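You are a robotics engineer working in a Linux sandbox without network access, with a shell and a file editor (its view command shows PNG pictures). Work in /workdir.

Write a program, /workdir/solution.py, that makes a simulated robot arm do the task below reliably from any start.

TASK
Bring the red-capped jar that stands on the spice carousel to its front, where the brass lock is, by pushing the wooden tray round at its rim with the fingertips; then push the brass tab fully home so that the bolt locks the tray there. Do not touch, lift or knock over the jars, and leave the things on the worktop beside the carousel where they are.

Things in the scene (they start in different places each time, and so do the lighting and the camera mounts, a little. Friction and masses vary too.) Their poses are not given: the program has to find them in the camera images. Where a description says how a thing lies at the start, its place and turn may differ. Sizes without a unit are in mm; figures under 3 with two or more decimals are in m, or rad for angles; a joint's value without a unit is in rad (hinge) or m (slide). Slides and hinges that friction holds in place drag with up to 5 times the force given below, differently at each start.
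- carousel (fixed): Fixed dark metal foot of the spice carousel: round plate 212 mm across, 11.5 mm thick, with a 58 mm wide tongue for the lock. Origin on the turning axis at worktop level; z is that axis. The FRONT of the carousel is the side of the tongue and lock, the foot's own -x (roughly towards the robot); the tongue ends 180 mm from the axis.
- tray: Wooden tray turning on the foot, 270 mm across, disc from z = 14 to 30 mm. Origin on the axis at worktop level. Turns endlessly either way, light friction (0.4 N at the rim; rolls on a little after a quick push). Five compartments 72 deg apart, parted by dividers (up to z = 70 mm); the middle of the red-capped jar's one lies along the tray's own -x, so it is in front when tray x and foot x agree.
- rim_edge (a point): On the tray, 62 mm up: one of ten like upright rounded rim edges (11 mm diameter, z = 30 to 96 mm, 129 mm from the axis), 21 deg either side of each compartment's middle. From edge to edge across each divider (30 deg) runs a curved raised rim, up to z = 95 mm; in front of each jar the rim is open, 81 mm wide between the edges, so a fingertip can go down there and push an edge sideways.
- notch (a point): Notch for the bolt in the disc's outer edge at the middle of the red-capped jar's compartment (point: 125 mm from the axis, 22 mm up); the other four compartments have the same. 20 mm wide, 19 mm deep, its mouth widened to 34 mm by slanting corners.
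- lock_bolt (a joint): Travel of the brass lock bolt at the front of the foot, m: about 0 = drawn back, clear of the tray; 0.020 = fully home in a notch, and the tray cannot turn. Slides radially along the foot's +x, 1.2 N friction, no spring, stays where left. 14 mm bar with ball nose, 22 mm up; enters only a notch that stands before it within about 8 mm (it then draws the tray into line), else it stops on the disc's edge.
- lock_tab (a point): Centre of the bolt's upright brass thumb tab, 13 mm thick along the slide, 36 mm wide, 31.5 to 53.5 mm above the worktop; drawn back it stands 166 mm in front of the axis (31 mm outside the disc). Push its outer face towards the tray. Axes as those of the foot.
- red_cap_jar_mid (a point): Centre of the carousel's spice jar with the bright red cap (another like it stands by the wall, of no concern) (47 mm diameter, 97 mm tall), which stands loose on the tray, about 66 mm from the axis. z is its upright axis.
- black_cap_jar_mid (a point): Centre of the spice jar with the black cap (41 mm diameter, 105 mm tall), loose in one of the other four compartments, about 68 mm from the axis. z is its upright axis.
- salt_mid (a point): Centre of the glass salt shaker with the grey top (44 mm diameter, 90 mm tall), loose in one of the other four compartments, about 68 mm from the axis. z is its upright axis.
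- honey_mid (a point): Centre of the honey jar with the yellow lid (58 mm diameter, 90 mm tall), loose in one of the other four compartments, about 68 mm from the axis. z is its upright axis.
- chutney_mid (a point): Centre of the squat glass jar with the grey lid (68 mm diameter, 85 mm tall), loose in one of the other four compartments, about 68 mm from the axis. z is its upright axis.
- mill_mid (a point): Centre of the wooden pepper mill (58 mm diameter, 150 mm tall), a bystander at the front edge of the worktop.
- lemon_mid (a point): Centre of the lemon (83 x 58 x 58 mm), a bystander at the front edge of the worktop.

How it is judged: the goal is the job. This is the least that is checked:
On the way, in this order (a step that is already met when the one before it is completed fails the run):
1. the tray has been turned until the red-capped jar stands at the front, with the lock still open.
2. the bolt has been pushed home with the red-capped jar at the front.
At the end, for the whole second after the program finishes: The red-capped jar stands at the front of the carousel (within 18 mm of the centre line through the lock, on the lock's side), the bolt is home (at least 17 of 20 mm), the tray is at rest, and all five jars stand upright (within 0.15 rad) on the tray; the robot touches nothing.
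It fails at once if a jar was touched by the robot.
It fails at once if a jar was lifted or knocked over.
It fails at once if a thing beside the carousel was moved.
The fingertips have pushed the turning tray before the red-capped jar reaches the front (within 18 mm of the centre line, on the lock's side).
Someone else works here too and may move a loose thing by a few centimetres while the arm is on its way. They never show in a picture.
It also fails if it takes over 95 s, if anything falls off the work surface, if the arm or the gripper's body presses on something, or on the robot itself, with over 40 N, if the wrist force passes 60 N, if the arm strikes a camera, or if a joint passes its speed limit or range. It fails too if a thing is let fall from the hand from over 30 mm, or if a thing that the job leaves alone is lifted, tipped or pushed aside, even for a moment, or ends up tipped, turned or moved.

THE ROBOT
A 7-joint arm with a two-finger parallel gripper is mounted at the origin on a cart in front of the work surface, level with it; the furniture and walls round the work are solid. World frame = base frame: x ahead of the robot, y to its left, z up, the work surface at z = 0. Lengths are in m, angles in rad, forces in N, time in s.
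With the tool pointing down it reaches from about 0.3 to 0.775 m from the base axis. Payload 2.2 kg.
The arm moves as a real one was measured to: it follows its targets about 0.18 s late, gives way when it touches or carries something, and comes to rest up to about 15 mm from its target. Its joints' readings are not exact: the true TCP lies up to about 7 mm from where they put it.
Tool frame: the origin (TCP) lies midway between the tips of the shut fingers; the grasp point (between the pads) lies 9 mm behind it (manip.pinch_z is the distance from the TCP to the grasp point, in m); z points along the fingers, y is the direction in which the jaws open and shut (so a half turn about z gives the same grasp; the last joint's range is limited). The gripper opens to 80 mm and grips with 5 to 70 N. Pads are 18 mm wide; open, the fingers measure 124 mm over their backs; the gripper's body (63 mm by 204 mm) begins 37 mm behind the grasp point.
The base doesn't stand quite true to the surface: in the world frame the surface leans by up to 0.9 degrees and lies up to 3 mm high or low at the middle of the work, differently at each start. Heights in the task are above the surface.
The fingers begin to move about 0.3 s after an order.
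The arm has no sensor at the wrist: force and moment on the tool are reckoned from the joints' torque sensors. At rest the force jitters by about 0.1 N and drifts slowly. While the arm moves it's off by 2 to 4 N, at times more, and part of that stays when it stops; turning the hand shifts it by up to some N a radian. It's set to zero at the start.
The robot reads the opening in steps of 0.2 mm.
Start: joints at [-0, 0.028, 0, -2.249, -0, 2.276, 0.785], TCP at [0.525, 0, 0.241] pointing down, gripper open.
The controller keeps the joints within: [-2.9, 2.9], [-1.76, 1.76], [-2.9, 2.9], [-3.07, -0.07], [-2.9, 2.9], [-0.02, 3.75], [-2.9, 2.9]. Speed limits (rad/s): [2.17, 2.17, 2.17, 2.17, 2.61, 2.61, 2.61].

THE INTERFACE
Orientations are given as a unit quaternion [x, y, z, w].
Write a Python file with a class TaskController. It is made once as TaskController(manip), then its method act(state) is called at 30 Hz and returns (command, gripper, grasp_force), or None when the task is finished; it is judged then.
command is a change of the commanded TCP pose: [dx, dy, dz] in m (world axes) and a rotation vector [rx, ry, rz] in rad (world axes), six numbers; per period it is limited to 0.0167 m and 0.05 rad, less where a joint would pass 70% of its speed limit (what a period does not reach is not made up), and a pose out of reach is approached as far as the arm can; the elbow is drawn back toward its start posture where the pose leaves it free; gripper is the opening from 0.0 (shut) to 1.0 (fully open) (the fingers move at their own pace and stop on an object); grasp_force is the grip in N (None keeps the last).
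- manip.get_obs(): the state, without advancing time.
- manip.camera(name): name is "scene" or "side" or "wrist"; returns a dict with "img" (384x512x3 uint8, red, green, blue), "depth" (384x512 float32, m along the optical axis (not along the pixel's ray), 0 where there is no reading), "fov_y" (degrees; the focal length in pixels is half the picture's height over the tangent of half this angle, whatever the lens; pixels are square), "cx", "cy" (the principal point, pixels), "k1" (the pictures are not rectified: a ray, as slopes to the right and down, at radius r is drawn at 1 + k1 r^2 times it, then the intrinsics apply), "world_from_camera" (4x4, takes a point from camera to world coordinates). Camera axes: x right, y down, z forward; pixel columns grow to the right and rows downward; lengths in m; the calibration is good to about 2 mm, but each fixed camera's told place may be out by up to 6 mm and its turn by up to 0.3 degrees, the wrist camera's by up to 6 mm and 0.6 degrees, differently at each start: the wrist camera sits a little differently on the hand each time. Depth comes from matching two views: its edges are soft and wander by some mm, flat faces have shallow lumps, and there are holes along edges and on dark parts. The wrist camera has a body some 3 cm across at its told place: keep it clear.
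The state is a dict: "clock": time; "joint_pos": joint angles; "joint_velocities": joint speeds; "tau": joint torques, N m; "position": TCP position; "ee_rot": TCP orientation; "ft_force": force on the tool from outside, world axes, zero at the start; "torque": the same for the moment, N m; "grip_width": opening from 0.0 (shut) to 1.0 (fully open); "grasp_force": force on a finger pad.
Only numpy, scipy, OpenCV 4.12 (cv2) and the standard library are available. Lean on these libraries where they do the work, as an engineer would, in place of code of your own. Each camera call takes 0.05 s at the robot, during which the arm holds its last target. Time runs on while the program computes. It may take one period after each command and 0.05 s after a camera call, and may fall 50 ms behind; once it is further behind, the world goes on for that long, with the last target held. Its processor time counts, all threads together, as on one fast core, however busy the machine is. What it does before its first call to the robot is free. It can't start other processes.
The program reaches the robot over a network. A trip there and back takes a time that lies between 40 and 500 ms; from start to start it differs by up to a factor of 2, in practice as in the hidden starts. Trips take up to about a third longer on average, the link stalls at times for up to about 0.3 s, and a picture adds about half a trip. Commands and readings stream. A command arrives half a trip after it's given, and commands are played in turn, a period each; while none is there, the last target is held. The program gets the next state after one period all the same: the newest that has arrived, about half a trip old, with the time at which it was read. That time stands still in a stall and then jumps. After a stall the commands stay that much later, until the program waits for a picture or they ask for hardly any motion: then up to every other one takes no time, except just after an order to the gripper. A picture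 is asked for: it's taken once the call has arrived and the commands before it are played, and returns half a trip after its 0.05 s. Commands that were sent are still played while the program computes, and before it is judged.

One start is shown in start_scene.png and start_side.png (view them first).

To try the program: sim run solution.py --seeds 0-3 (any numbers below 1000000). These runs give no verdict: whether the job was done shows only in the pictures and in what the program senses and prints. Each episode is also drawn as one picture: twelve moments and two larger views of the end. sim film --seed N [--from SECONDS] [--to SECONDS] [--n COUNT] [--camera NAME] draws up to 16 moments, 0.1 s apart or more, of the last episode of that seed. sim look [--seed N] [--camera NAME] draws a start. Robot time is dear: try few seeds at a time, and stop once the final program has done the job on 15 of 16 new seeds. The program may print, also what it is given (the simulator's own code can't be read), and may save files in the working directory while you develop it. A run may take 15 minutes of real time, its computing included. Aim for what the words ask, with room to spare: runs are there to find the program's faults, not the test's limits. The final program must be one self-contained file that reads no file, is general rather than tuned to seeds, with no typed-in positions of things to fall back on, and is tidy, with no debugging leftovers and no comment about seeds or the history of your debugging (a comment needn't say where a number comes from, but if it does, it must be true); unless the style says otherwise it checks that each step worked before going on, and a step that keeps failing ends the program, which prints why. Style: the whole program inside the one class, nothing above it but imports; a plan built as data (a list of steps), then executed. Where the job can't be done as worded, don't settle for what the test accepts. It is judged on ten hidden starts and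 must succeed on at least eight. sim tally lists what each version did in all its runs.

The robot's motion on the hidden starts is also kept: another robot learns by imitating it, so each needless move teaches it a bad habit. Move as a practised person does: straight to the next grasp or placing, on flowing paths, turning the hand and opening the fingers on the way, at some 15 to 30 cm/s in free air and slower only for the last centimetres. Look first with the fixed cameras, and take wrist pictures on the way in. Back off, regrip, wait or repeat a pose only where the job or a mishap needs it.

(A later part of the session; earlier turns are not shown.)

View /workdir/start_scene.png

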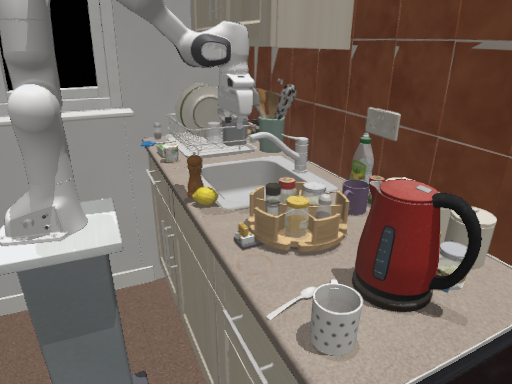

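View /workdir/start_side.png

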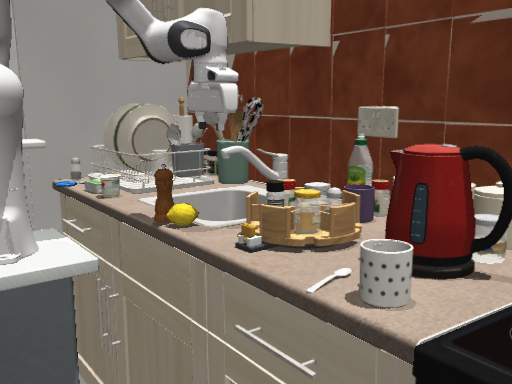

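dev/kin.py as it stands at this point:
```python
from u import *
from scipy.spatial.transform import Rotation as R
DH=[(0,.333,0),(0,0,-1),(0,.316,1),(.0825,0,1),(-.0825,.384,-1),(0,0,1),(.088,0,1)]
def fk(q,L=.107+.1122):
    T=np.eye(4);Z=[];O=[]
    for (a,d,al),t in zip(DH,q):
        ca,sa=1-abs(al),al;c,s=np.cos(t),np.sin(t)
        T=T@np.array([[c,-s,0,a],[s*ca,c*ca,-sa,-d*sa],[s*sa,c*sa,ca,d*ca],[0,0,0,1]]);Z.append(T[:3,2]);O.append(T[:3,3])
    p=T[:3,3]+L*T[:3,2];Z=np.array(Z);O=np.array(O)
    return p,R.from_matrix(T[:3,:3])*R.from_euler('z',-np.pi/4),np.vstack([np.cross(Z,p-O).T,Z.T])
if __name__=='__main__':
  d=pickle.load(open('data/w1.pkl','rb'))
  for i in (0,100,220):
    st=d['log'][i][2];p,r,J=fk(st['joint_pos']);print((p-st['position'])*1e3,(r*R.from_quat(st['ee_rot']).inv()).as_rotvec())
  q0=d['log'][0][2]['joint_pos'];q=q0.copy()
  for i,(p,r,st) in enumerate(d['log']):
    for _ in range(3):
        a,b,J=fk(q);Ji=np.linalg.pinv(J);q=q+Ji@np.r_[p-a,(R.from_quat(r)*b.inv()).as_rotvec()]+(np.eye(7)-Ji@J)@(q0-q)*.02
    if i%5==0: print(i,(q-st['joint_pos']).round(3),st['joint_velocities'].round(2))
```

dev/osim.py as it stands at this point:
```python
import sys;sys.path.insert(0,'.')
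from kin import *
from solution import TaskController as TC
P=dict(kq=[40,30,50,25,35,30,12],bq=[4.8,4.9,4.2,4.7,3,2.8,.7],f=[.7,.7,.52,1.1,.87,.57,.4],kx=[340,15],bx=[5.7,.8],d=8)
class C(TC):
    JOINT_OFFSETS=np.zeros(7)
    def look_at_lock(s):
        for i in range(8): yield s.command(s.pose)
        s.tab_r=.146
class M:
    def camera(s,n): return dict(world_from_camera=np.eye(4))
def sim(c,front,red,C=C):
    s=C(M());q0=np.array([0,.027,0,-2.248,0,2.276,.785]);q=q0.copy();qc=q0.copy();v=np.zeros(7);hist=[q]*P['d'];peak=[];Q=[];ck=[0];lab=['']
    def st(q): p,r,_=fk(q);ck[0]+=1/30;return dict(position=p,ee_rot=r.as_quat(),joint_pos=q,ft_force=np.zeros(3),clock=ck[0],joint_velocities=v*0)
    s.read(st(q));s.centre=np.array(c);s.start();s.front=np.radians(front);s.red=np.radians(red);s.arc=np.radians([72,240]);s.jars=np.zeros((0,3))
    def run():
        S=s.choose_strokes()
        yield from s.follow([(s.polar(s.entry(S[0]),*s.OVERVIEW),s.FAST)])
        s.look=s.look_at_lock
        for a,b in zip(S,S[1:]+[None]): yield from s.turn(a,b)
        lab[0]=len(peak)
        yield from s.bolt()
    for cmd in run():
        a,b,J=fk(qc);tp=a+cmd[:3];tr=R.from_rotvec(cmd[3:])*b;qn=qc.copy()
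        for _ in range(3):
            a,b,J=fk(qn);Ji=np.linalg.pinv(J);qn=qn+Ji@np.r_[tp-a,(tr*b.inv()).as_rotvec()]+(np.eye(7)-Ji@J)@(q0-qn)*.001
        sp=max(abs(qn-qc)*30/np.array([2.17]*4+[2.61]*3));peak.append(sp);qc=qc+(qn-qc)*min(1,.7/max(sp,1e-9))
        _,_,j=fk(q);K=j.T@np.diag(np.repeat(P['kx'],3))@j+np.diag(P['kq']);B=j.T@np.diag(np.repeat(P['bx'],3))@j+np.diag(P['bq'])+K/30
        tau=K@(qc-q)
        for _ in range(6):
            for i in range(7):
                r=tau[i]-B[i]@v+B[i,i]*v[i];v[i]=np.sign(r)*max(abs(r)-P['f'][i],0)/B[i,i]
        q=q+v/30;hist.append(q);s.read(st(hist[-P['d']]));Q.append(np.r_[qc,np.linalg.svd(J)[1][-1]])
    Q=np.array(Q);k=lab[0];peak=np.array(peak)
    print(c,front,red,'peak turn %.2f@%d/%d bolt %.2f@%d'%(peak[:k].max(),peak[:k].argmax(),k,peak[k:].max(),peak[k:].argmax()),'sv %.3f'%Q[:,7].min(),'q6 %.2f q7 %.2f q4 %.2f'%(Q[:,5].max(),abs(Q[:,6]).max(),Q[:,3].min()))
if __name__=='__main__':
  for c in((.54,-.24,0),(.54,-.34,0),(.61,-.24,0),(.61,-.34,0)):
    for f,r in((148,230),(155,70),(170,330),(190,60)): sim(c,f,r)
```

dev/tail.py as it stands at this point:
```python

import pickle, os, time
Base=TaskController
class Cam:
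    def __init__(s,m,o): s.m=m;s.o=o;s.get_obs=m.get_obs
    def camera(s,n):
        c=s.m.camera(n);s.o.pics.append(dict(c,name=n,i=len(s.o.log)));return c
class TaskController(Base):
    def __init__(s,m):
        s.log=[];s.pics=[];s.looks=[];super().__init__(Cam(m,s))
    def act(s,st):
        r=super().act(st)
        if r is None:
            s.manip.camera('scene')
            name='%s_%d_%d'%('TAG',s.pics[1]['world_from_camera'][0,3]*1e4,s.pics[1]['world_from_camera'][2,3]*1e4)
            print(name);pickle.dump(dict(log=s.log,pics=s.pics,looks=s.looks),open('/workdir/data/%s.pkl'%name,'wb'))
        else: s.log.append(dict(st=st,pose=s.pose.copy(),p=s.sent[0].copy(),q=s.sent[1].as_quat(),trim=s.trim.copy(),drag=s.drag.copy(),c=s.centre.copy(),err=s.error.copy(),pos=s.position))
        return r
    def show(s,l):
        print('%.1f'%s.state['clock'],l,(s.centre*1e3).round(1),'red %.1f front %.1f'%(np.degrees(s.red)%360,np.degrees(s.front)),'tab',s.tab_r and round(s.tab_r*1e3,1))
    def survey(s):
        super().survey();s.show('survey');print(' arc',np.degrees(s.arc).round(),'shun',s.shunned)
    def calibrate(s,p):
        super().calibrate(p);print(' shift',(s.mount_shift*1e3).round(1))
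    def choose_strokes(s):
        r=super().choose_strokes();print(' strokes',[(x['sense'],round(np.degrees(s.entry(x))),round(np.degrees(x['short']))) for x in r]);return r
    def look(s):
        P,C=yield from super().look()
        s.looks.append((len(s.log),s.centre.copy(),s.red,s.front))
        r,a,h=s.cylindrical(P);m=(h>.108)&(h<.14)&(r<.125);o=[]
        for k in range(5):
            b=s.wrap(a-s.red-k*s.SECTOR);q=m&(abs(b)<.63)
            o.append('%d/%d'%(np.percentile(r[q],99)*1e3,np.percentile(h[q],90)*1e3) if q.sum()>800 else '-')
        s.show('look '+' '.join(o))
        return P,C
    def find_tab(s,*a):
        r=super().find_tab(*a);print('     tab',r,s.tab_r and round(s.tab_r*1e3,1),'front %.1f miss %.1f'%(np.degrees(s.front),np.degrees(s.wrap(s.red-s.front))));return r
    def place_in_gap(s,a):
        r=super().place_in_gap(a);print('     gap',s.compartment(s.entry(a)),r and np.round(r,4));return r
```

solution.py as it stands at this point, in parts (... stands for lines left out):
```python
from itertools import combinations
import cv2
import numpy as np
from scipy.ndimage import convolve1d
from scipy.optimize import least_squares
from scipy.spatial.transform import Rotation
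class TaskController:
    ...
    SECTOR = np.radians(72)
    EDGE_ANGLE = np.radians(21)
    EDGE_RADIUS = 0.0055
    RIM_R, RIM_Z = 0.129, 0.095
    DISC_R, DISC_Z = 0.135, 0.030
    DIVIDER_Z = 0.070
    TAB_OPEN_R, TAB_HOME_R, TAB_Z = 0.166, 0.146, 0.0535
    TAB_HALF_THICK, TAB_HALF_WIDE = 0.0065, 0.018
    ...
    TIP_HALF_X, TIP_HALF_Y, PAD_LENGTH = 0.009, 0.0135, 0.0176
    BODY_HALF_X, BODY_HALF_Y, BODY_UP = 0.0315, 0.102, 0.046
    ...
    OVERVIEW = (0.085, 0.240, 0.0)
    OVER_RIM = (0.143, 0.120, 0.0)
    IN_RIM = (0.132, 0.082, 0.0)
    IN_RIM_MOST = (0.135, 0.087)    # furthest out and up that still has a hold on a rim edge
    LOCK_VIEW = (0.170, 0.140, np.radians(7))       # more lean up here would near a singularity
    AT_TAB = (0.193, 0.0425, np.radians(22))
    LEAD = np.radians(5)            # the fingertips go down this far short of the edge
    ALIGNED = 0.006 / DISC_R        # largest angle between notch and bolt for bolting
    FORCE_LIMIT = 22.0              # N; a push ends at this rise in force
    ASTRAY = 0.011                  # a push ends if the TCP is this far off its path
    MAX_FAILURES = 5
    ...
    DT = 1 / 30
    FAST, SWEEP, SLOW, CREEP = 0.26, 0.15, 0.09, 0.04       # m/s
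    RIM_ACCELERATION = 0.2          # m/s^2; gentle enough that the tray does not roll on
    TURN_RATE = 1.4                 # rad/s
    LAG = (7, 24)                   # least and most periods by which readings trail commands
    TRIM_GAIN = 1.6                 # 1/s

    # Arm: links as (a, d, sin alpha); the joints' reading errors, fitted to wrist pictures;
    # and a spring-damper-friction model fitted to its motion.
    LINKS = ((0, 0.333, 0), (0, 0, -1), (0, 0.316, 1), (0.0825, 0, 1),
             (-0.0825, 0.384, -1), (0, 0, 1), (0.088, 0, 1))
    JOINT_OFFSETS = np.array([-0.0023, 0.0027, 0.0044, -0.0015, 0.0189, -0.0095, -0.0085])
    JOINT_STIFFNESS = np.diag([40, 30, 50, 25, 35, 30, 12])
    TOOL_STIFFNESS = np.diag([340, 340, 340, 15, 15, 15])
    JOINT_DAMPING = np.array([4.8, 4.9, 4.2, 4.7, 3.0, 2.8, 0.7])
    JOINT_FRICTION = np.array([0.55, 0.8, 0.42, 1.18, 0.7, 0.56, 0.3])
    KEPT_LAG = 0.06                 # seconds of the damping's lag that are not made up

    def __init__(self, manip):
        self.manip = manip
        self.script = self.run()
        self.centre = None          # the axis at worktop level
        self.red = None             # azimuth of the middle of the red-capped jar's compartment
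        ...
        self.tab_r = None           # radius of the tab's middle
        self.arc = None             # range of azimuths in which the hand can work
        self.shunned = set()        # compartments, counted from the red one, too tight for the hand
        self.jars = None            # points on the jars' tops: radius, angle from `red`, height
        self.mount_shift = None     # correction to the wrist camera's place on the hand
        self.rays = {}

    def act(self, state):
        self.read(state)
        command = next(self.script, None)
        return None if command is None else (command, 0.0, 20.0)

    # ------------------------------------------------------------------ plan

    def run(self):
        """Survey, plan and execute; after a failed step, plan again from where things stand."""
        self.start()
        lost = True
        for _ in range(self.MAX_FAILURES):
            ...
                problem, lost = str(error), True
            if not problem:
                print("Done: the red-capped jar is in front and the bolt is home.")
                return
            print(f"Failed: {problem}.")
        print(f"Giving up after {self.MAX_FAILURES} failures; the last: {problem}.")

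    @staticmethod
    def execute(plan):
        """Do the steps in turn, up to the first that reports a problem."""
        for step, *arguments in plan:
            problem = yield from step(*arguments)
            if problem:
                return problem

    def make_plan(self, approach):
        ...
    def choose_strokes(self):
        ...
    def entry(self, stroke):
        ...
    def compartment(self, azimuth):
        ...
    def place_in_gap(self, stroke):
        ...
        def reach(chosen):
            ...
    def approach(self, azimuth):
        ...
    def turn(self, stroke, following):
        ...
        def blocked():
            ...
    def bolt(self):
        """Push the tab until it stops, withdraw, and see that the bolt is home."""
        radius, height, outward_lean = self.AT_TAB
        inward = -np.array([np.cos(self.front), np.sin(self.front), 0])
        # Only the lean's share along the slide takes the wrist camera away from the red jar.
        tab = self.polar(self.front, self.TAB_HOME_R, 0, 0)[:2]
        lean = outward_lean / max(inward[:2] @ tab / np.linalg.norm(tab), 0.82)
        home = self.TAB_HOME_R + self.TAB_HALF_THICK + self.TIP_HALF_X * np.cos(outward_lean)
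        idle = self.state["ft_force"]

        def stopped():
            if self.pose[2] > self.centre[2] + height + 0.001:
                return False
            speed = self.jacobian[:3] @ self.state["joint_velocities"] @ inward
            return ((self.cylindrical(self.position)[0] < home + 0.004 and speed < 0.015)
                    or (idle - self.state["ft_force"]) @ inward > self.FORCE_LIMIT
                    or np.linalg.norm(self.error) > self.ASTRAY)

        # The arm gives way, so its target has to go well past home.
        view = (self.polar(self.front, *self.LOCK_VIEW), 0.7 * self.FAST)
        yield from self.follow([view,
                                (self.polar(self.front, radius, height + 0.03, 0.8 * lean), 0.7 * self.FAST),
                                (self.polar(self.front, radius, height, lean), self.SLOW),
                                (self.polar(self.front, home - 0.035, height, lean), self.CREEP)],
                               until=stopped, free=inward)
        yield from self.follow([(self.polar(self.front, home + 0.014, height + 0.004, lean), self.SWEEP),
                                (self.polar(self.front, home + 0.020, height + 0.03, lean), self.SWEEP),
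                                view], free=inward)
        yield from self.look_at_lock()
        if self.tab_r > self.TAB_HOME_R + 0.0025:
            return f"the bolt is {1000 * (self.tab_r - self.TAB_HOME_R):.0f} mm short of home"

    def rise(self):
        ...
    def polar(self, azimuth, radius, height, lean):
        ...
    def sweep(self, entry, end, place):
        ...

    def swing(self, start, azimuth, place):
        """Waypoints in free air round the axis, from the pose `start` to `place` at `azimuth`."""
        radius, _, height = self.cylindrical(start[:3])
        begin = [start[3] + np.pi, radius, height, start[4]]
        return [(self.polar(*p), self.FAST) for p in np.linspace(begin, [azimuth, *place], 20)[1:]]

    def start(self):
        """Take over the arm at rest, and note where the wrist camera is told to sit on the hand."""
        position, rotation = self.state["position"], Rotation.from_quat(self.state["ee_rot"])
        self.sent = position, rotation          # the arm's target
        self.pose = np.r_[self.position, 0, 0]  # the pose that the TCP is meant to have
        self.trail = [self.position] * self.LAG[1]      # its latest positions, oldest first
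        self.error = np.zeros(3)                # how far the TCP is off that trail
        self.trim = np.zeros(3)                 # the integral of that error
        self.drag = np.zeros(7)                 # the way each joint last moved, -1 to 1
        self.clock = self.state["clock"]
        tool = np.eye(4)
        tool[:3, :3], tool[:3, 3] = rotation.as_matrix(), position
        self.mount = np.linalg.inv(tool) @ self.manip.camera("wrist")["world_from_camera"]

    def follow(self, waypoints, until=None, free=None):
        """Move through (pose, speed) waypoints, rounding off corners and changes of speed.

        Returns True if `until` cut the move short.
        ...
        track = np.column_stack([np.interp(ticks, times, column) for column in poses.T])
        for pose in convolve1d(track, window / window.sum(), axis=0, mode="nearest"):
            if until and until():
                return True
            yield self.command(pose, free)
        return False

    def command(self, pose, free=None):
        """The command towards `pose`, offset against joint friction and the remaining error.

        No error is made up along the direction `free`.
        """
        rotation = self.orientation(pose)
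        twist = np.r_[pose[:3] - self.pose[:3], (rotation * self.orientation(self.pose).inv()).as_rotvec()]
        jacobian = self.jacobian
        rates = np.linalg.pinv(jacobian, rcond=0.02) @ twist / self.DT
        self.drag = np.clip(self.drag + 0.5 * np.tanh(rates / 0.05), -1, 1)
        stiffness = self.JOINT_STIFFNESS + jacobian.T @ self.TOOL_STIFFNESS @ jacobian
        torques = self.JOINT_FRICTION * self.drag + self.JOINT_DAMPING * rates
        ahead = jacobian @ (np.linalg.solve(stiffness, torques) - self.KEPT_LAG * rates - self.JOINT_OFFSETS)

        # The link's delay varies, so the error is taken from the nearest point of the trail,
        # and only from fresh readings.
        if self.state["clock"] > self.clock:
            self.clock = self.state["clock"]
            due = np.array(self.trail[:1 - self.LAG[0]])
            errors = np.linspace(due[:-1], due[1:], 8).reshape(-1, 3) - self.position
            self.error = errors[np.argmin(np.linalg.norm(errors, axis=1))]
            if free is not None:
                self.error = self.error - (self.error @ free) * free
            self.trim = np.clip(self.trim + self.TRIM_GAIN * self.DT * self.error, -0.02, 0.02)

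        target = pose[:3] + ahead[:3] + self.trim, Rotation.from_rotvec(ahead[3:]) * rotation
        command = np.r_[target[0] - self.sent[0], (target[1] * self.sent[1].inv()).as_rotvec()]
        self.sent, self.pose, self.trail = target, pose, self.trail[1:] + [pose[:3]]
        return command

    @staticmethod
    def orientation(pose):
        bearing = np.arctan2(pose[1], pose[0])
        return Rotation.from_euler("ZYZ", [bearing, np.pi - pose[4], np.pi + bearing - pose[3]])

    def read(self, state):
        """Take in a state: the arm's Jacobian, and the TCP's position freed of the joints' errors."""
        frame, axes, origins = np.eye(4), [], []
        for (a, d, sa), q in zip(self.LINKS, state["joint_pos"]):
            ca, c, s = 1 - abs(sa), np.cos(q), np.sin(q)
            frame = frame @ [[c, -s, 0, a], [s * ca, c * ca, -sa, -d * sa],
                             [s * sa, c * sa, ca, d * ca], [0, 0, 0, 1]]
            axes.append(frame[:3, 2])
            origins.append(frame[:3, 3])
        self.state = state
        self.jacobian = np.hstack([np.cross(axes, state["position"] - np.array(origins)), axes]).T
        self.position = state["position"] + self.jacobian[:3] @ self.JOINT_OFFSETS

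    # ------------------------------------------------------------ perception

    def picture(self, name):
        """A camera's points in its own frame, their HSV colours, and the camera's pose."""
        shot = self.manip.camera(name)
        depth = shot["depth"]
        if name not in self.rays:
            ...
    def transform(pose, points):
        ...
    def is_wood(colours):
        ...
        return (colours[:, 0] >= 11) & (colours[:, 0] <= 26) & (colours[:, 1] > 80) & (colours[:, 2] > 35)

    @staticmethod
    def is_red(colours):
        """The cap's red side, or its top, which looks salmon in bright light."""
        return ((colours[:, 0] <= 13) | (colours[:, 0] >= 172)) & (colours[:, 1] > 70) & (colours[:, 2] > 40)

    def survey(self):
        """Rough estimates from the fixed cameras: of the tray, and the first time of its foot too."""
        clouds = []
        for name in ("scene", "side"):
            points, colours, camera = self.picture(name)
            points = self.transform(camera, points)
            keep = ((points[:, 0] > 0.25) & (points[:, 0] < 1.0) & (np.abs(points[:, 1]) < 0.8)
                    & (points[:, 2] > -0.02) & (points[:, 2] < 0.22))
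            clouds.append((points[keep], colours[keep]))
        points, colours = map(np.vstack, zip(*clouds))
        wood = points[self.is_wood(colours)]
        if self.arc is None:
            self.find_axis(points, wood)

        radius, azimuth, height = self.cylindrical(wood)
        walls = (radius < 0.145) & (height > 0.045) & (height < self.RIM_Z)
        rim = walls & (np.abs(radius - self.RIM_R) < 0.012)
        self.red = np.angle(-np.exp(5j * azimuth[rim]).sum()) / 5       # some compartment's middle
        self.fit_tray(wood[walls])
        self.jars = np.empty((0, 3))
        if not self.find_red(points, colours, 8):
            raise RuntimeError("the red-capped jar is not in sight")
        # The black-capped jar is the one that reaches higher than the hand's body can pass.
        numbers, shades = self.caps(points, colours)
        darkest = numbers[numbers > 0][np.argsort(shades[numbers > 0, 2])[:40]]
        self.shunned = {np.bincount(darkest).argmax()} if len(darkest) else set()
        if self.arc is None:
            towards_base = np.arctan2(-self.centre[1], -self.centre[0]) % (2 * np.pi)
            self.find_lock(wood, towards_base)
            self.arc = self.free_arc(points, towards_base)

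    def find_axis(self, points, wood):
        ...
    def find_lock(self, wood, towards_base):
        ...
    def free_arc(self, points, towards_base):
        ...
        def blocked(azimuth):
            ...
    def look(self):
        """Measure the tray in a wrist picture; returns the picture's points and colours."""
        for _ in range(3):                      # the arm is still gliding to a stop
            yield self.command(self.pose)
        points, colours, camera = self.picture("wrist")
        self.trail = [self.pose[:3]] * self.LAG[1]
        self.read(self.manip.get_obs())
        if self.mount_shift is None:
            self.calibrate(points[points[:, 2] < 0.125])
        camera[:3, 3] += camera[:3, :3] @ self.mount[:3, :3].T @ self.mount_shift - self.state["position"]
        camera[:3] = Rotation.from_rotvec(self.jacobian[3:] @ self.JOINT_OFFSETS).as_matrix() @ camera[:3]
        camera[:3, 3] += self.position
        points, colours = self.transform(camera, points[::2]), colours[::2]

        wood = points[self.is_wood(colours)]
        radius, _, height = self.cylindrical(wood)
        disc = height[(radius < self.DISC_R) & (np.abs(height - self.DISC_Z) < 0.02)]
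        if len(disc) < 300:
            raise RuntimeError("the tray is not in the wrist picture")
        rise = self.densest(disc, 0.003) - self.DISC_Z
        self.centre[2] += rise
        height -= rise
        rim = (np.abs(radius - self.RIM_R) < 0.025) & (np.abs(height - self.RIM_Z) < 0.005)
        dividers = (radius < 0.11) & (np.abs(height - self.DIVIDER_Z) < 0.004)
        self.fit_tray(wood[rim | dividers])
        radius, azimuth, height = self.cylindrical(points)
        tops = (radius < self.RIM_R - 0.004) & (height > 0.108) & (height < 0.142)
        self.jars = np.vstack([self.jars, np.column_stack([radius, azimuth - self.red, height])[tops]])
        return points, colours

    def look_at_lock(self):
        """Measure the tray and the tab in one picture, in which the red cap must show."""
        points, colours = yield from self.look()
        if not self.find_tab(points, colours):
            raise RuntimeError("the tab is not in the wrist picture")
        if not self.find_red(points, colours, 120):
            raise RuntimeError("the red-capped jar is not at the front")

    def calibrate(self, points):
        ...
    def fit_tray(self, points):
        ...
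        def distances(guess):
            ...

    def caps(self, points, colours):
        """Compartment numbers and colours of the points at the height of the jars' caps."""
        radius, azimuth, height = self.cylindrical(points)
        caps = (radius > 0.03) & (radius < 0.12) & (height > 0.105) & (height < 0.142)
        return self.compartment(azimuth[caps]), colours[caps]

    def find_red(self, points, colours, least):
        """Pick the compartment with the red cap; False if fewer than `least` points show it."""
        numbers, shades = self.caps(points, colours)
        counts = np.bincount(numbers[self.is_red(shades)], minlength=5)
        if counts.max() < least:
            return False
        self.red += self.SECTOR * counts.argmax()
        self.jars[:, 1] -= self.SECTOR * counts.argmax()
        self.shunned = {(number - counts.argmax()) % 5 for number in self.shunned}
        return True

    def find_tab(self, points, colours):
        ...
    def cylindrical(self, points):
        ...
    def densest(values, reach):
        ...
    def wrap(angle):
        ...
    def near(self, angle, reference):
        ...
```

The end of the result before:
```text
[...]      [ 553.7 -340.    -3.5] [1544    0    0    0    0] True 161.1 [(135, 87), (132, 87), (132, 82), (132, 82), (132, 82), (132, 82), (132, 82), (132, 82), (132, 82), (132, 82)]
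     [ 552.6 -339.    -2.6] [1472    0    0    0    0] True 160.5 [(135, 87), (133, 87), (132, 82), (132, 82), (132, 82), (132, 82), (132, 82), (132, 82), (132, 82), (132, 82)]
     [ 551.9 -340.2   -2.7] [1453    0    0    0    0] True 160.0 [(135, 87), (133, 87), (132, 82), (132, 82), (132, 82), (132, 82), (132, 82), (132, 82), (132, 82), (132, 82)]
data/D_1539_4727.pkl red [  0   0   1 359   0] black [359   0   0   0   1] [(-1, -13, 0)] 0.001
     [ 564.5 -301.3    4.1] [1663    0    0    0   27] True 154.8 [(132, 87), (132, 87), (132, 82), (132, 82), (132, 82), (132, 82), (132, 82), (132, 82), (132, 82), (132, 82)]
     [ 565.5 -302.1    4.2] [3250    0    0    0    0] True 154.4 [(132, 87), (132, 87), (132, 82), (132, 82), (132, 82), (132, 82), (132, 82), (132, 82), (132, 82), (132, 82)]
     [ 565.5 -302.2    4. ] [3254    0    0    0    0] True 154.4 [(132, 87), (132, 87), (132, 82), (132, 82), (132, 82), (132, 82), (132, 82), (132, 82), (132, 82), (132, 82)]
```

```bash
cd /workdir; cat > dev/rep.py <<'E'
import sys,glob
from kin import *
LIM=np.array([2.17]*4+[2.61]*3)
def step(qc,cmd,q0,lam,it,kn,w=1):
    a,b,J=fk(qc);tp=a+cmd[:3];tr=R.from_rotvec(cmd[3:])*b;qn=qc.copy();W=np.diag([1,1,1,w,w,w])
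    for k in range(it):
        if k: a,b,J=fk(qn)
        J=W@J;Ji=J.T@np.linalg.inv(J@J.T+lam**2*np.eye(6));qn=qn+Ji@W@np.r_[tp-a,(tr*b.inv()).as_rotvec()]
        if k==0: qn=qn+(np.eye(7)-np.linalg.pinv(J)@J)@(q0-qn)*kn
    sp=max(abs(qn-qc)*30/LIM);return qc+(qn-qc)*min(1,.7/max(sp,1e-9)),sp
if __name__=='__main__':
  for lam,it,kn in((1e-4,3,.003),(1e-4,3,.01),(1e-4,3,.02),(.02,4,.003),(.05,4,.003),(.05,4,.01),(.01,4,.01)):
    o=[]
    for f in('D_1230_4596','D_1297_4392','D_1539_4727','B_1326_4369'):
        L=pickle.load(open('data/%s.pkl'%f,'rb'))['log'][:300];q0=L[0]['st']['joint_pos'];qc=q0.copy();p,r=L[0]['st']['position'],R.from_quat(L[0]['st']['ee_rot']);Q=[];S=[]
        for l in L:
            r2=R.from_quat(l['q']);qc,sp=step(qc,np.r_[l['p']-p,(r2*r.inv()).as_rotvec()],q0,lam,it,kn);p,r=l['p'],r2;Q.append(qc);S.append(sp)
        qm=np.array([l['st']['joint_pos'] for l in L]);e=np.array(Q)[:-10,2]-qm[10:,2]
        o.append('%.3f/%.3f pk%.1f lost%.0f'%(abs(e[:150]).mean(),abs(e[150:]).mean(),max(S),np.linalg.norm(fk(qc)[0]-p)*1e3))
    print(lam,it,kn,o)
E
OMP_NUM_THREADS=1 python dev/rep.py
```

```text
0.0001 3 0.003 ['0.098/0.129 pk5.2 lost39', '0.058/0.063 pk0.7 lost0', '0.084/0.162 pk4.5 lost28', '0.105/0.131 pk1.3 lost22']
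0.0001 3 0.01 ['0.058/0.075 pk5.9 lost49', '0.053/0.043 pk0.6 lost0', '0.041/0.093 pk3.6 lost47', '0.072/0.078 pk0.9 lost1']
0.0001 3 0.02 ['0.025/0.110 pk6.6 lost47', '0.048/0.063 pk0.6 lost0', '0.012/0.062 pk3.3 lost50', '0.045/0.039 pk0.7 lost0']
0.02 4 0.003 ['0.098/0.329 pk1.4 lost5', '0.058/0.059 pk0.6 lost0', '0.084/0.224 pk2.1 lost23', '0.105/0.127 pk1.2 lost21']
0.05 4 0.003 ['0.098/0.418 pk0.7 lost5', '0.058/0.043 pk0.6 lost0', '0.084/0.352 pk0.7 lost7', '0.105/0.089 pk1.0 lost14']
0.05 4 0.01 ['0.058/0.305 pk0.7 lost4', '0.053/0.043 pk0.6 lost1', '0.041/0.252 pk0.7 lost3', '0.072/0.054 pk0.7 lost3']
0.01 4 0.01 ['0.058/0.248 pk2.2 lost4', '0.053/0.043 pk0.6 lost0', '0.041/0.062 pk3.6 lost48', '0.072/0.076 pk0.8 lost1']
```

```bash
cd /workdir; python - <<'E'
t=open('dev/osim.py').read()
a=t.index("        a,b,J=fk(qc);tp");b=t.index("        _,_,j=fk(q)")
t=t[:a]+"        qc,sp=step(qc,cmd,q0,1e-4,3,kn);peak.append(sp);J=fk(qc)[2];E.append(s.error)\n"+t[b:]
t=t.replace("def sim(c,front,red,C=C):","from rep import step\ndef sim(c,front,red,C=C,kn=.015,full=False):\n    E=[]")
t=t[:t.index("    print(c,front")]+'''    if full: return Q,peak,k
    return peak[:k].max(),peak[k:].max(),peak[k:].argmax(),Q[:,7].min(),Q[:,5].max(),np.linalg.norm(fk(qc)[0]-s.sent[0])*1e3
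CASES=[(c,f,r) for c in((.54,-.24,0),(.55,-.3,0),(.6,-.26,0)) for f,r in((148,230),(155,70),(170,260),(188,110))]
'''
open('dev/osim.py','w').write(t)
E
cat > dev/ex.py <<'E'
from osim import *
import multiprocessing as mp
Q,pk,k=sim((.54,-.24,0),155,70,full=True)
for i in range(k-12,len(Q),3): print(i-k,Q[i].round(2),pk[i].round(2))
V={'base':{},'noFF':dict(JOINT_FRICTION=np.zeros(7),JOINT_DAMPING=np.zeros(7),KEPT_LAG=0),'notrim':dict(TRIM_GAIN=0),
'none':dict(JOINT_FRICTION=np.zeros(7),JOINT_DAMPING=np.zeros(7),KEPT_LAG=0,TRIM_GAIN=0)}
def job(a): return sim(*a[1],C=type('X',(C,),V[a[0]]))
with mp.Pool(4) as p:
  for n in V:
    r=np.array(p.map(job,[(n,c) for c in CASES]));print(n,'\n',r[:,1].round(2),'\n',r[:,2],'\n',r[:,5].round())
E
OMP_NUM_THREADS=1 python dev/ex.py
```

```text
-12 [-0.28 -0.09 -0.13 -2.78 -0.02  2.82  0.83  0.17] 0.16
-9 [-0.28 -0.08 -0.13 -2.77 -0.02  2.82  0.84  0.17] 0.02
-6 [-0.28 -0.08 -0.13 -2.77 -0.01  2.82  0.84  0.17] 0.01
-3 [-0.27 -0.08 -0.14 -2.77 -0.01  2.82  0.84  0.16] 0.01
0 [-0.27 -0.08 -0.14 -2.77 -0.01  2.82  0.84  0.16] 0.01
3 [-0.27 -0.06 -0.14 -2.77 -0.01  2.86  0.83  0.15] 0.21
6 [-0.26 -0.03 -0.15 -2.8   0.02  2.96  0.8   0.11] 0.47
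9 [-0.25  0.03 -0.13 -2.84  0.13  3.1   0.71  0.05] 0.68
12 [-0.32  0.06 -0.02 -2.85  0.31  3.16  0.57  0.03] 1.8
15 [-0.45  0.09  0.13 -2.85  0.42  3.21  0.48  0.03] 1.82
18 [-0.58  0.13  0.28 -2.85  0.44  3.28  0.46  0.04] 0.61
21 [-0.64  0.18  0.32 -2.86  0.39  3.35  0.5   0.07] 0.27
24 [-0.65  0.22  0.32 -2.86  0.35  3.4   0.51  0.09] 0.14
27 [-0.65  0.25  0.31 -2.84  0.33  3.42  0.54  0.1 ] 0.12
30 [-0.64  0.26  0.29 -2.82  0.3   3.41  0.55  0.11] 0.12
33 [-0.62  0.26  0.26 -2.81  0.28  3.38  0.55  0.1 ] 0.1
36 [-0.6   0.26  0.24 -2.79  0.27  3.37  0.56  0.1 ] 0.11
39 [-0.58  0.26  0.22 -2.78  0.26  3.36  0.57  0.1 ] 0.09
42 [-0.57  0.27  0.2  -2.77  0.25  3.35  0.58  0.1 ] 0.09
45 [-0.55  0.27  0.18 -2.76  0.25  3.35  0.59  0.1 ] 0.08
48 [-0.54  0.28  0.18 -2.76  0.23  3.36  0.6   0.11] 0.07
51 [-0.56  0.24  0.19 -2.81  0.21  3.37  0.62  0.1 ] 0.25
54 [-0.57  0.2   0.2  -2.84  0.19  3.36  0.65  0.09] 0.22
57 [-0.52  0.13  0.16 -2.86  0.21  3.3   0.65  0.06] 0.45
60 [-0.37  0.1   0.02 -2.85  0.24  3.22  0.63  0.04] 1.87
63 [-0.23  0.07 -0.13 -2.83  0.2   3.16  0.67  0.04] 1.77
66 [-0.13  0.02 -0.26 -2.8   0.05  3.03  0.78  0.07] 0.63
69 [-0.14 -0.01 -0.26 -2.77  0.01  2.91  0.81  0.11] 0.34
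72 [-0.14 -0.02 -0.26 -2.75  0.01  2.88  0.81  0.12] 0.05
75 [-0.15 -0.02 -0.26 -2.75  0.    2.88  0.8   0.12] 0.03
78 [-0.15 -0.02 -0.26 -2.75  0.    2.88  0.8   0.12] 0.02
81 [-0.15 -0.02 -0.26 -2.76  0.    2.88  0.8   0.12] 0.01
base 
 [2.87 2.1  2.17 1.46 1.42 1.12 1.51 1.18 0.92 0.68 0.97 0.89] 
 [55. 61. 12. 12. 13. 13. 13. 75. 13. 75. 13. 74.] 
 [10.  2. 17.  8.  5.  7. 18. 10.  2.  0.  5.  5.]
noFF 
 [2.12 1.68 2.33 1.57 1.31 0.96 1.43 1.08 0.74 0.66 0.83 0.81] 
 [15. 14. 15. 81. 14. 14. 14. 80. 14. 90. 14. 80.] 
 [ 9. 12. 25. 14.  9.  4. 15.  8.  0.  0.  2.  3.]
notrim 
 [2.78 2.92 2.18 1.44 1.46 1.12 1.51 1.18 0.92 0.68 0.98 0.89] 
 [53. 59. 12. 12. 58. 13. 13. 75. 13. 75. 13. 74.] 
 [ 8.  4. 20.  8.  3.  7. 15. 10.  2.  0.  5.  5.]
none 
 [1.92 1.31 2.04 1.74 1.17 0.81 1.28 1.13 0.71 0.65 0.75 0.86] 
 [62. 13. 15. 81. 14. 14. 14. 80. 14. 83. 14. 81.] 
 [ 6.  8. 18. 15.  7.  1. 12.  9.  0.  0.  0.  3.]
```

```bash
cd /workdir; sed -i 's/for lam,it,kn in(.*/for lam,it,kn in((1e-4,3,.02),(1e-4,3,.03),(1e-4,3,.05)):/' dev/rep.py; OMP_NUM_THREADS=1 python dev/rep.py; python - <<'E'
s=open('solution.py').read()
def between(a,b,new):
    global s
    i=s.index(a);j=s.index(b,i);s=s[:i]+new+s[j:]
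def rep(a,b,n=1):
    global s
    assert s.count(a)==n,(a,s.count(a))
    s=s.replace(a,b)
rep("    KEPT_LAG =",'''    JOINT_SPEEDS = 0.6 * np.array([2.17, 2.17, 2.17, 2.17, 2.61, 2.61, 2.61])
    ELBOW_PULL = 0.025              # share per period by which the controller draws the elbow back
    KEPT_LAG =''')
between("    def act(","    # ------------------------------------------------------------------ plan",'''    def act(self, state):
        self.state = state
        command = next(self.script, None)
        return None if command is None else (command, 0.0, 20.0)

''')
between("    def start(","        self.mount = np","""    def start(self):
        \"\"\"Take over the arm at rest, and note where the wrist camera is told to sit on the hand.\"\"\"
        self.posture = self.state["joint_pos"]
        self.joints = self.posture                  # the controller's joint targets, as modelled
        position = self.kinematics(self.posture + self.JOINT_OFFSETS)[0][:3, 3]
        self.pose = np.r_[position, 0, 0]           # the pose that the TCP is meant to have
        self.trail = [position] * self.LAG[1]       # its latest positions, oldest first
        self.error = np.zeros(3)                    # how far the TCP is off that trail
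        self.trim = np.zeros(3)                     # the integral of that error
        self.drag = np.zeros(7)                     # the way each joint last moved, -1 to 1
        self.clock = self.state["clock"]
        tool = self.kinematics(self.posture)[0]
""")
between("    def command(","    @staticmethod\n    def orientation",'''    def command(self, pose, free=None):
        """The command towards `pose`, offset against joint friction and the remaining error.

        No error is made up along the direction `free`.
        """
        rotation = self.orientation(pose)
        tool, jacobian = self.kinematics(self.joints)
        # Damped so that near a singularity the hand's turn gives way, and not its position.
        weights = np.array([1, 1, 1, 0.025, 0.025, 0.025])
        weighted = weights[:, None] * jacobian
        inverse = weighted.T @ np.linalg.inv(weighted @ weighted.T + 0.01 ** 2 * np.eye(6)) * weights

        twist = np.r_[pose[:3] - self.pose[:3], (rotation * self.orientation(self.pose).inv()).as_rotvec()]
        rates = inverse @ twist / self.DT
        self.drag = np.clip(self.drag + 0.5 * np.tanh(rates / 0.05), -1, 1)
        stiffness = self.JOINT_STIFFNESS + jacobian.T @ self.TOOL_STIFFNESS @ jacobian
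        torques = self.JOINT_FRICTION * self.drag + self.JOINT_DAMPING * rates
        ahead = jacobian @ (np.linalg.solve(stiffness, torques) - self.KEPT_LAG * rates - self.JOINT_OFFSETS)
        self.update_trim(free)
        self.pose, self.trail = pose, self.trail[1:] + [pose[:3]]

        target = np.eye(4)
        target[:3, :3] = (Rotation.from_rotvec(ahead[3:]) * rotation).as_matrix()
        target[:3, 3] = pose[:3] + ahead[:3] + self.trim
        step = inverse @ self.difference(target, tool)
        step += self.ELBOW_PULL * (np.eye(7) - np.linalg.pinv(jacobian) @ jacobian) @ (self.posture - self.joints)
        self.joints = self.joints + step / max(1, np.max(np.abs(step) / self.JOINT_SPEEDS) / self.DT)
        return self.difference(self.kinematics(self.joints)[0], tool)

    def update_trim(self, free):
        """Integrate the position error, from fresh readings only.

        The link's delay varies, so the error is taken from the nearest point of the trail.
        """
        if self.state["clock"] <= self.clock:
            return
        self.clock = self.state["clock"]
        due = np.array(self.trail[:1 - self.LAG[0]])
        errors = np.linspace(due[:-1], due[1:], 8).reshape(-1, 3) - self.measured()[0][:3, 3]
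        self.error = errors[np.argmin(np.linalg.norm(errors, axis=1))]
        if free is not None:
            self.error = self.error - (self.error @ free) * free
        self.trim = np.clip(self.trim + self.TRIM_GAIN * self.DT * self.error, -0.015, 0.015)

    @staticmethod
    def difference(to, start):
        """The move from one 4x4 pose to another, as a shift and a rotation vector."""
        return np.r_[to[:3, 3] - start[:3, 3], Rotation.from_matrix(to[:3, :3] @ start[:3, :3].T).as_rotvec()]

''')
between("    def read(","    # ------------------------------------------------------------ perception",'''    def measured(self):
        """The tool's pose and Jacobian by the latest joint readings, freed of their errors."""
        return self.kinematics(self.state["joint_pos"] + self.JOINT_OFFSETS)

    def kinematics(self, joints):
        """The tool's 4x4 pose and its Jacobian."""
        frame, frames = np.eye(4), []
        for (a, d, sa), q in zip(self.LINKS, np.r_[joints, -np.pi / 4]):
            ca, c, s = 1 - abs(sa), np.cos(q), np.sin(q)
            frame = frame @ [[c, -s, 0, a], [s * ca, c * ca, -sa, -d * sa],
                             [s * sa, c * sa, ca, d * ca], [0, 0, 0, 1]]
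            frames.append(frame)
        axes, origins = np.array(frames)[:7, :3, 2], np.array(frames)[:7, :3, 3]
        return frame, np.hstack([np.cross(axes, frame[:3, 3] - origins), axes]).T

''')
rep("(0, 0, 1), (0.088, 0, 1))","(0, 0, 1), (0.088, 0, 1), (0, 0.2192, 0))")
rep("# Arm: links as (a, d, sin alpha); the joints' reading errors, fitted to wrist pictures;\n    # and a","# Arm: links and hand as (a, d, sin alpha); the joints' reading errors, fitted to wrist\n    # pictures; and a")
rep('''            speed = self.jacobian[:3] @ self.state''','''            tool, jacobian = self.measured()
            speed = jacobian[:3] @ self.state''')
rep("self.cylindrical(self.position)[0]","self.cylindrical(tool[:3, 3])[0]")
rep("self.read(self.manip.get_obs())","self.state = self.manip.get_obs()")
between("        camera[:3, 3] += camera[:3, :3] @ self.mount","        points, colours = self.transform",'''        camera[:3, 3] += camera[:3, :3] @ self.mount[:3, :3].T @ self.mount_shift
        camera = self.measured()[0] @ np.linalg.inv(self.kinematics(self.state["joint_pos"])[0]) @ camera
''')
between("    @staticmethod\n    def is_red","    def survey(","")
between("    def find_red(","        if counts.max() < least",'''    def find_red(self, points, colours, least, reddish=13):
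        """Pick the compartment with the red cap; False if fewer than `least` points show it.

        Hues up to `reddish` count, since from above the cap looks salmon.
        """
        numbers, shades = self.caps(points, colours)
        hue, saturation, value = shades.T
        red = ((hue <= reddish) | (hue >= 172)) & (saturation > 70) & (value > 40)
        counts = np.bincount(numbers[red], minlength=5)
''')
rep("self.find_red(points, colours, 8)","self.find_red(points, colours, 8, reddish=7)")
rep("self.find_red(points, colours, 120)","self.find_red(points, colours, 200)")
rep("(self.polar(self.front, radius, height + 0.03, 0.8 * lean), 0.7 * self.FAST)","(self.polar(self.front, radius, height + 0.03, 0.7 * lean), 0.6 * self.FAST)")
rep("view = (self.polar(self.front, *self.LOCK_VIEW), 0.7 * self.FAST)","view = (self.polar(self.front, *self.LOCK_VIEW), 0.6 * self.FAST)")
rep("(self.polar(self.front, home + 0.020, height + 0.03, lean), self.SWEEP)","(self.polar(self.front, radius - 0.005, height + 0.03, 0.8 * lean), self.SWEEP)")
open('solution.py','w').write(s)
t=open('dev/tail.py').read()
t=t.replace("p=s.sent[0].copy(),q=s.sent[1].as_quat()","p=s.kinematics(s.joints)[0][:3,3],q=Rotation.from_matrix(s.kinematics(s.joints)[0][:3,:3]).as_quat(),joints=s.joints").replace("pos=s.position","pos=s.measured()[0][:3,3]")
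open('dev/tail.py','w').write(t)
t=open('dev/osim.py').read()
t=t.replace("s.read(st(q))","s.state=st(q)").replace("s.read(st(hist[-P['d']]))","s.state=st(hist[-P['d']])").replace("s.sent[0]","fk(s.joints)[0]").replace("E.append(s.error)","E.append([np.linalg.norm(s.error)*1e3,np.degrees((fk(q)[1]*s.orientation(s.pose).inv()).magnitude())])")
t=t.replace("*1e3\nCASES","*1e3,np.array(E)[k+25:k+55,0].max(),np.array(E)[k+45,1]\nCASES")
open('dev/osim.py','w').write(t)
E
cat > dev/ex.py <<'E'
from osim import *
import multiprocessing as mp
Q,pk,k=sim((.54,-.24,0),155,70,kn=.02,full=True)
for i in range(k,len(Q),5): print(i-k,Q[i].round(2),pk[i].round(2))
def job(a): return sim(*a[1],kn=a[0])
with mp.Pool(4) as p:
  for n in (.01,.025,.05):
    r=np.array(p.map(job,[(n,c) for c in CASES]));print(n,'\n',r.T.round(2))
E
OMP_NUM_THREADS=1 python dev/ex.py
```

```text
0.0001 3 0.02 ['0.025/0.110 pk6.6 lost47', '0.048/0.063 pk0.6 lost0', '0.012/0.062 pk3.3 lost50', '0.045/0.039 pk0.7 lost0']
0.0001 3 0.03 ['0.013/0.127 pk6.1 lost46', '0.046/0.079 pk0.7 lost0', '0.019/0.076 pk3.3 lost44', '0.030/0.044 pk0.7 lost0']
0.0001 3 0.05 ['0.021/0.149 pk5.7 lost41', '0.043/0.099 pk0.7 lost0', '0.036/0.098 pk3.3 lost39', '0.020/0.056 pk0.6 lost0']
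0 [-0.27 -0.09 -0.14 -2.77 -0.01  2.82  0.84  0.16] 0.02
5 [-0.26 -0.04 -0.14 -2.77 -0.01  2.88  0.84  0.14] 0.26
10 [-0.26  0.03 -0.15 -2.82 -0.    3.04  0.84  0.08] 0.41
15 [-0.24  0.12 -0.15 -2.86  0.    3.23  0.84  0.05] 0.42
20 [-0.27  0.22 -0.13 -2.88 -0.01  3.4   0.86  0.11] 0.36
25 [-0.31  0.33 -0.1  -2.85 -0.04  3.54  0.88  0.15] 0.3
30 [-0.33  0.38 -0.09 -2.85 -0.06  3.61  0.89  0.16] 0.05
35 [-0.33  0.38 -0.09 -2.83 -0.07  3.58  0.89  0.16] 0.1
40 [-0.33  0.38 -0.09 -2.81 -0.07  3.56  0.9   0.16] 0.05
45 [-0.34  0.39 -0.08 -2.79 -0.07  3.55  0.9   0.16] 0.05
50 [-0.34  0.39 -0.08 -2.77 -0.08  3.53  0.9   0.16] 0.05
55 [-0.35  0.4  -0.08 -2.75 -0.08  3.52  0.9   0.16] 0.05
60 [-0.35  0.39 -0.07 -2.75 -0.08  3.51  0.9   0.15] 0.08
65 [-0.35  0.32 -0.08 -2.83 -0.08  3.55  0.89  0.15] 0.21
70 [-0.34  0.21 -0.09 -2.89 -0.08  3.46  0.88  0.11] 0.38
75 [-0.35  0.08 -0.09 -2.9  -0.09  3.27  0.88  0.04] 0.48
80 [-0.35  0.01 -0.08 -2.82 -0.08  3.04  0.86  0.08] 0.52
85 [-0.33 -0.05 -0.09 -2.76 -0.04  2.85  0.83  0.17] 0.37
90 [-0.32 -0.07 -0.1  -2.73 -0.02  2.78  0.81  0.19] 0.04
95 [-0.31 -0.07 -0.11 -2.73 -0.02  2.78  0.81  0.18] 0.03
100 [-0.3  -0.07 -0.12 -2.73 -0.02  2.78  0.81  0.18] 0.02
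0.01 
 [[ 0.53  0.53  0.52  0.53  0.51  0.52  0.52  0.52  0.51  0.51  0.51  0.53]
 [ 0.54  0.55  1.1   0.58  0.5   0.5   0.57  0.56  0.49  0.48  0.5   0.56]
 [80.   77.   79.   78.   80.   79.   75.   82.   80.   78.   79.   79.  ]
 [ 0.03  0.03  0.03  0.05  0.06  0.06  0.06  0.09  0.08  0.08  0.08  0.1 ]
 [ 3.62  3.61  3.63  3.69  3.54  3.54  3.57  3.59  3.49  3.48  3.5   3.56]
 [ 0.    0.    3.78  0.    0.    0.    0.    0.    0.    0.    0.    0.  ]
 [ 8.45  4.47  5.81  3.92  6.66  4.68  5.36  3.27  5.14  4.24  4.18  3.25]
 [ 0.6   0.65  0.86  0.83  0.49  0.67  0.71  0.76  0.28  0.38  0.68  0.71]]
0.025 
 [[ 0.53  0.53  0.53  0.53  0.51  0.52  0.52  0.52  0.51  0.51  0.52  0.53]
 [ 0.54  0.53  0.54  0.58  0.5   0.5   0.53  0.55  0.49  0.49  0.5   0.56]
 [80.   79.   79.   78.   80.   79.   78.   78.   80.   78.   79.   79.  ]
 [ 0.03  0.03  0.03  0.05  0.06  0.06  0.06  0.08  0.08  0.08  0.08  0.09]
 [ 3.62  3.61  3.64  3.69  3.54  3.54  3.57  3.59  3.49  3.48  3.5   3.56]
 [ 0.    0.    0.    0.    0.    0.    0.    0.    0.    0.    0.    0.  ]
 [ 4.54  4.43  3.94  3.85  5.26  4.23  5.24  3.93  4.3   4.29  4.    3.52]
 [ 0.63  0.67  0.79  0.81  0.49  0.64  0.69  0.83  0.29  0.34  0.64  0.79]]
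0.05 
 [[ 0.52  0.53  0.53  0.53  0.51  0.52  0.52  0.52  0.51  0.51  0.52  0.53]
 [ 0.54  0.53  0.54  0.58  0.5   0.5   0.53  0.58  0.49  0.49  0.5   0.55]
 [80.   79.   79.   76.   79.   79.   78.   81.   78.   78.   77.   79.  ]
 [ 0.03  0.03  0.03  0.05  0.06  0.06  0.06  0.07  0.08  0.08  0.08  0.08]
 [ 3.62  3.61  3.64  3.69  3.54  3.54  3.58  3.59  3.49  3.48  3.5   3.56]
 [ 0.    0.    0.    0.    0.    0.    0.    0.    0.    0.    0.    0.  ]
 [ 3.38  4.59  3.32  4.35  4.67  4.77  3.98  3.34  4.17  4.57  4.03  3.86]
 [ 0.95  0.67  0.77  0.82  0.48  0.6   0.71  0.87  0.4   0.32  0.63  0.84]]
```

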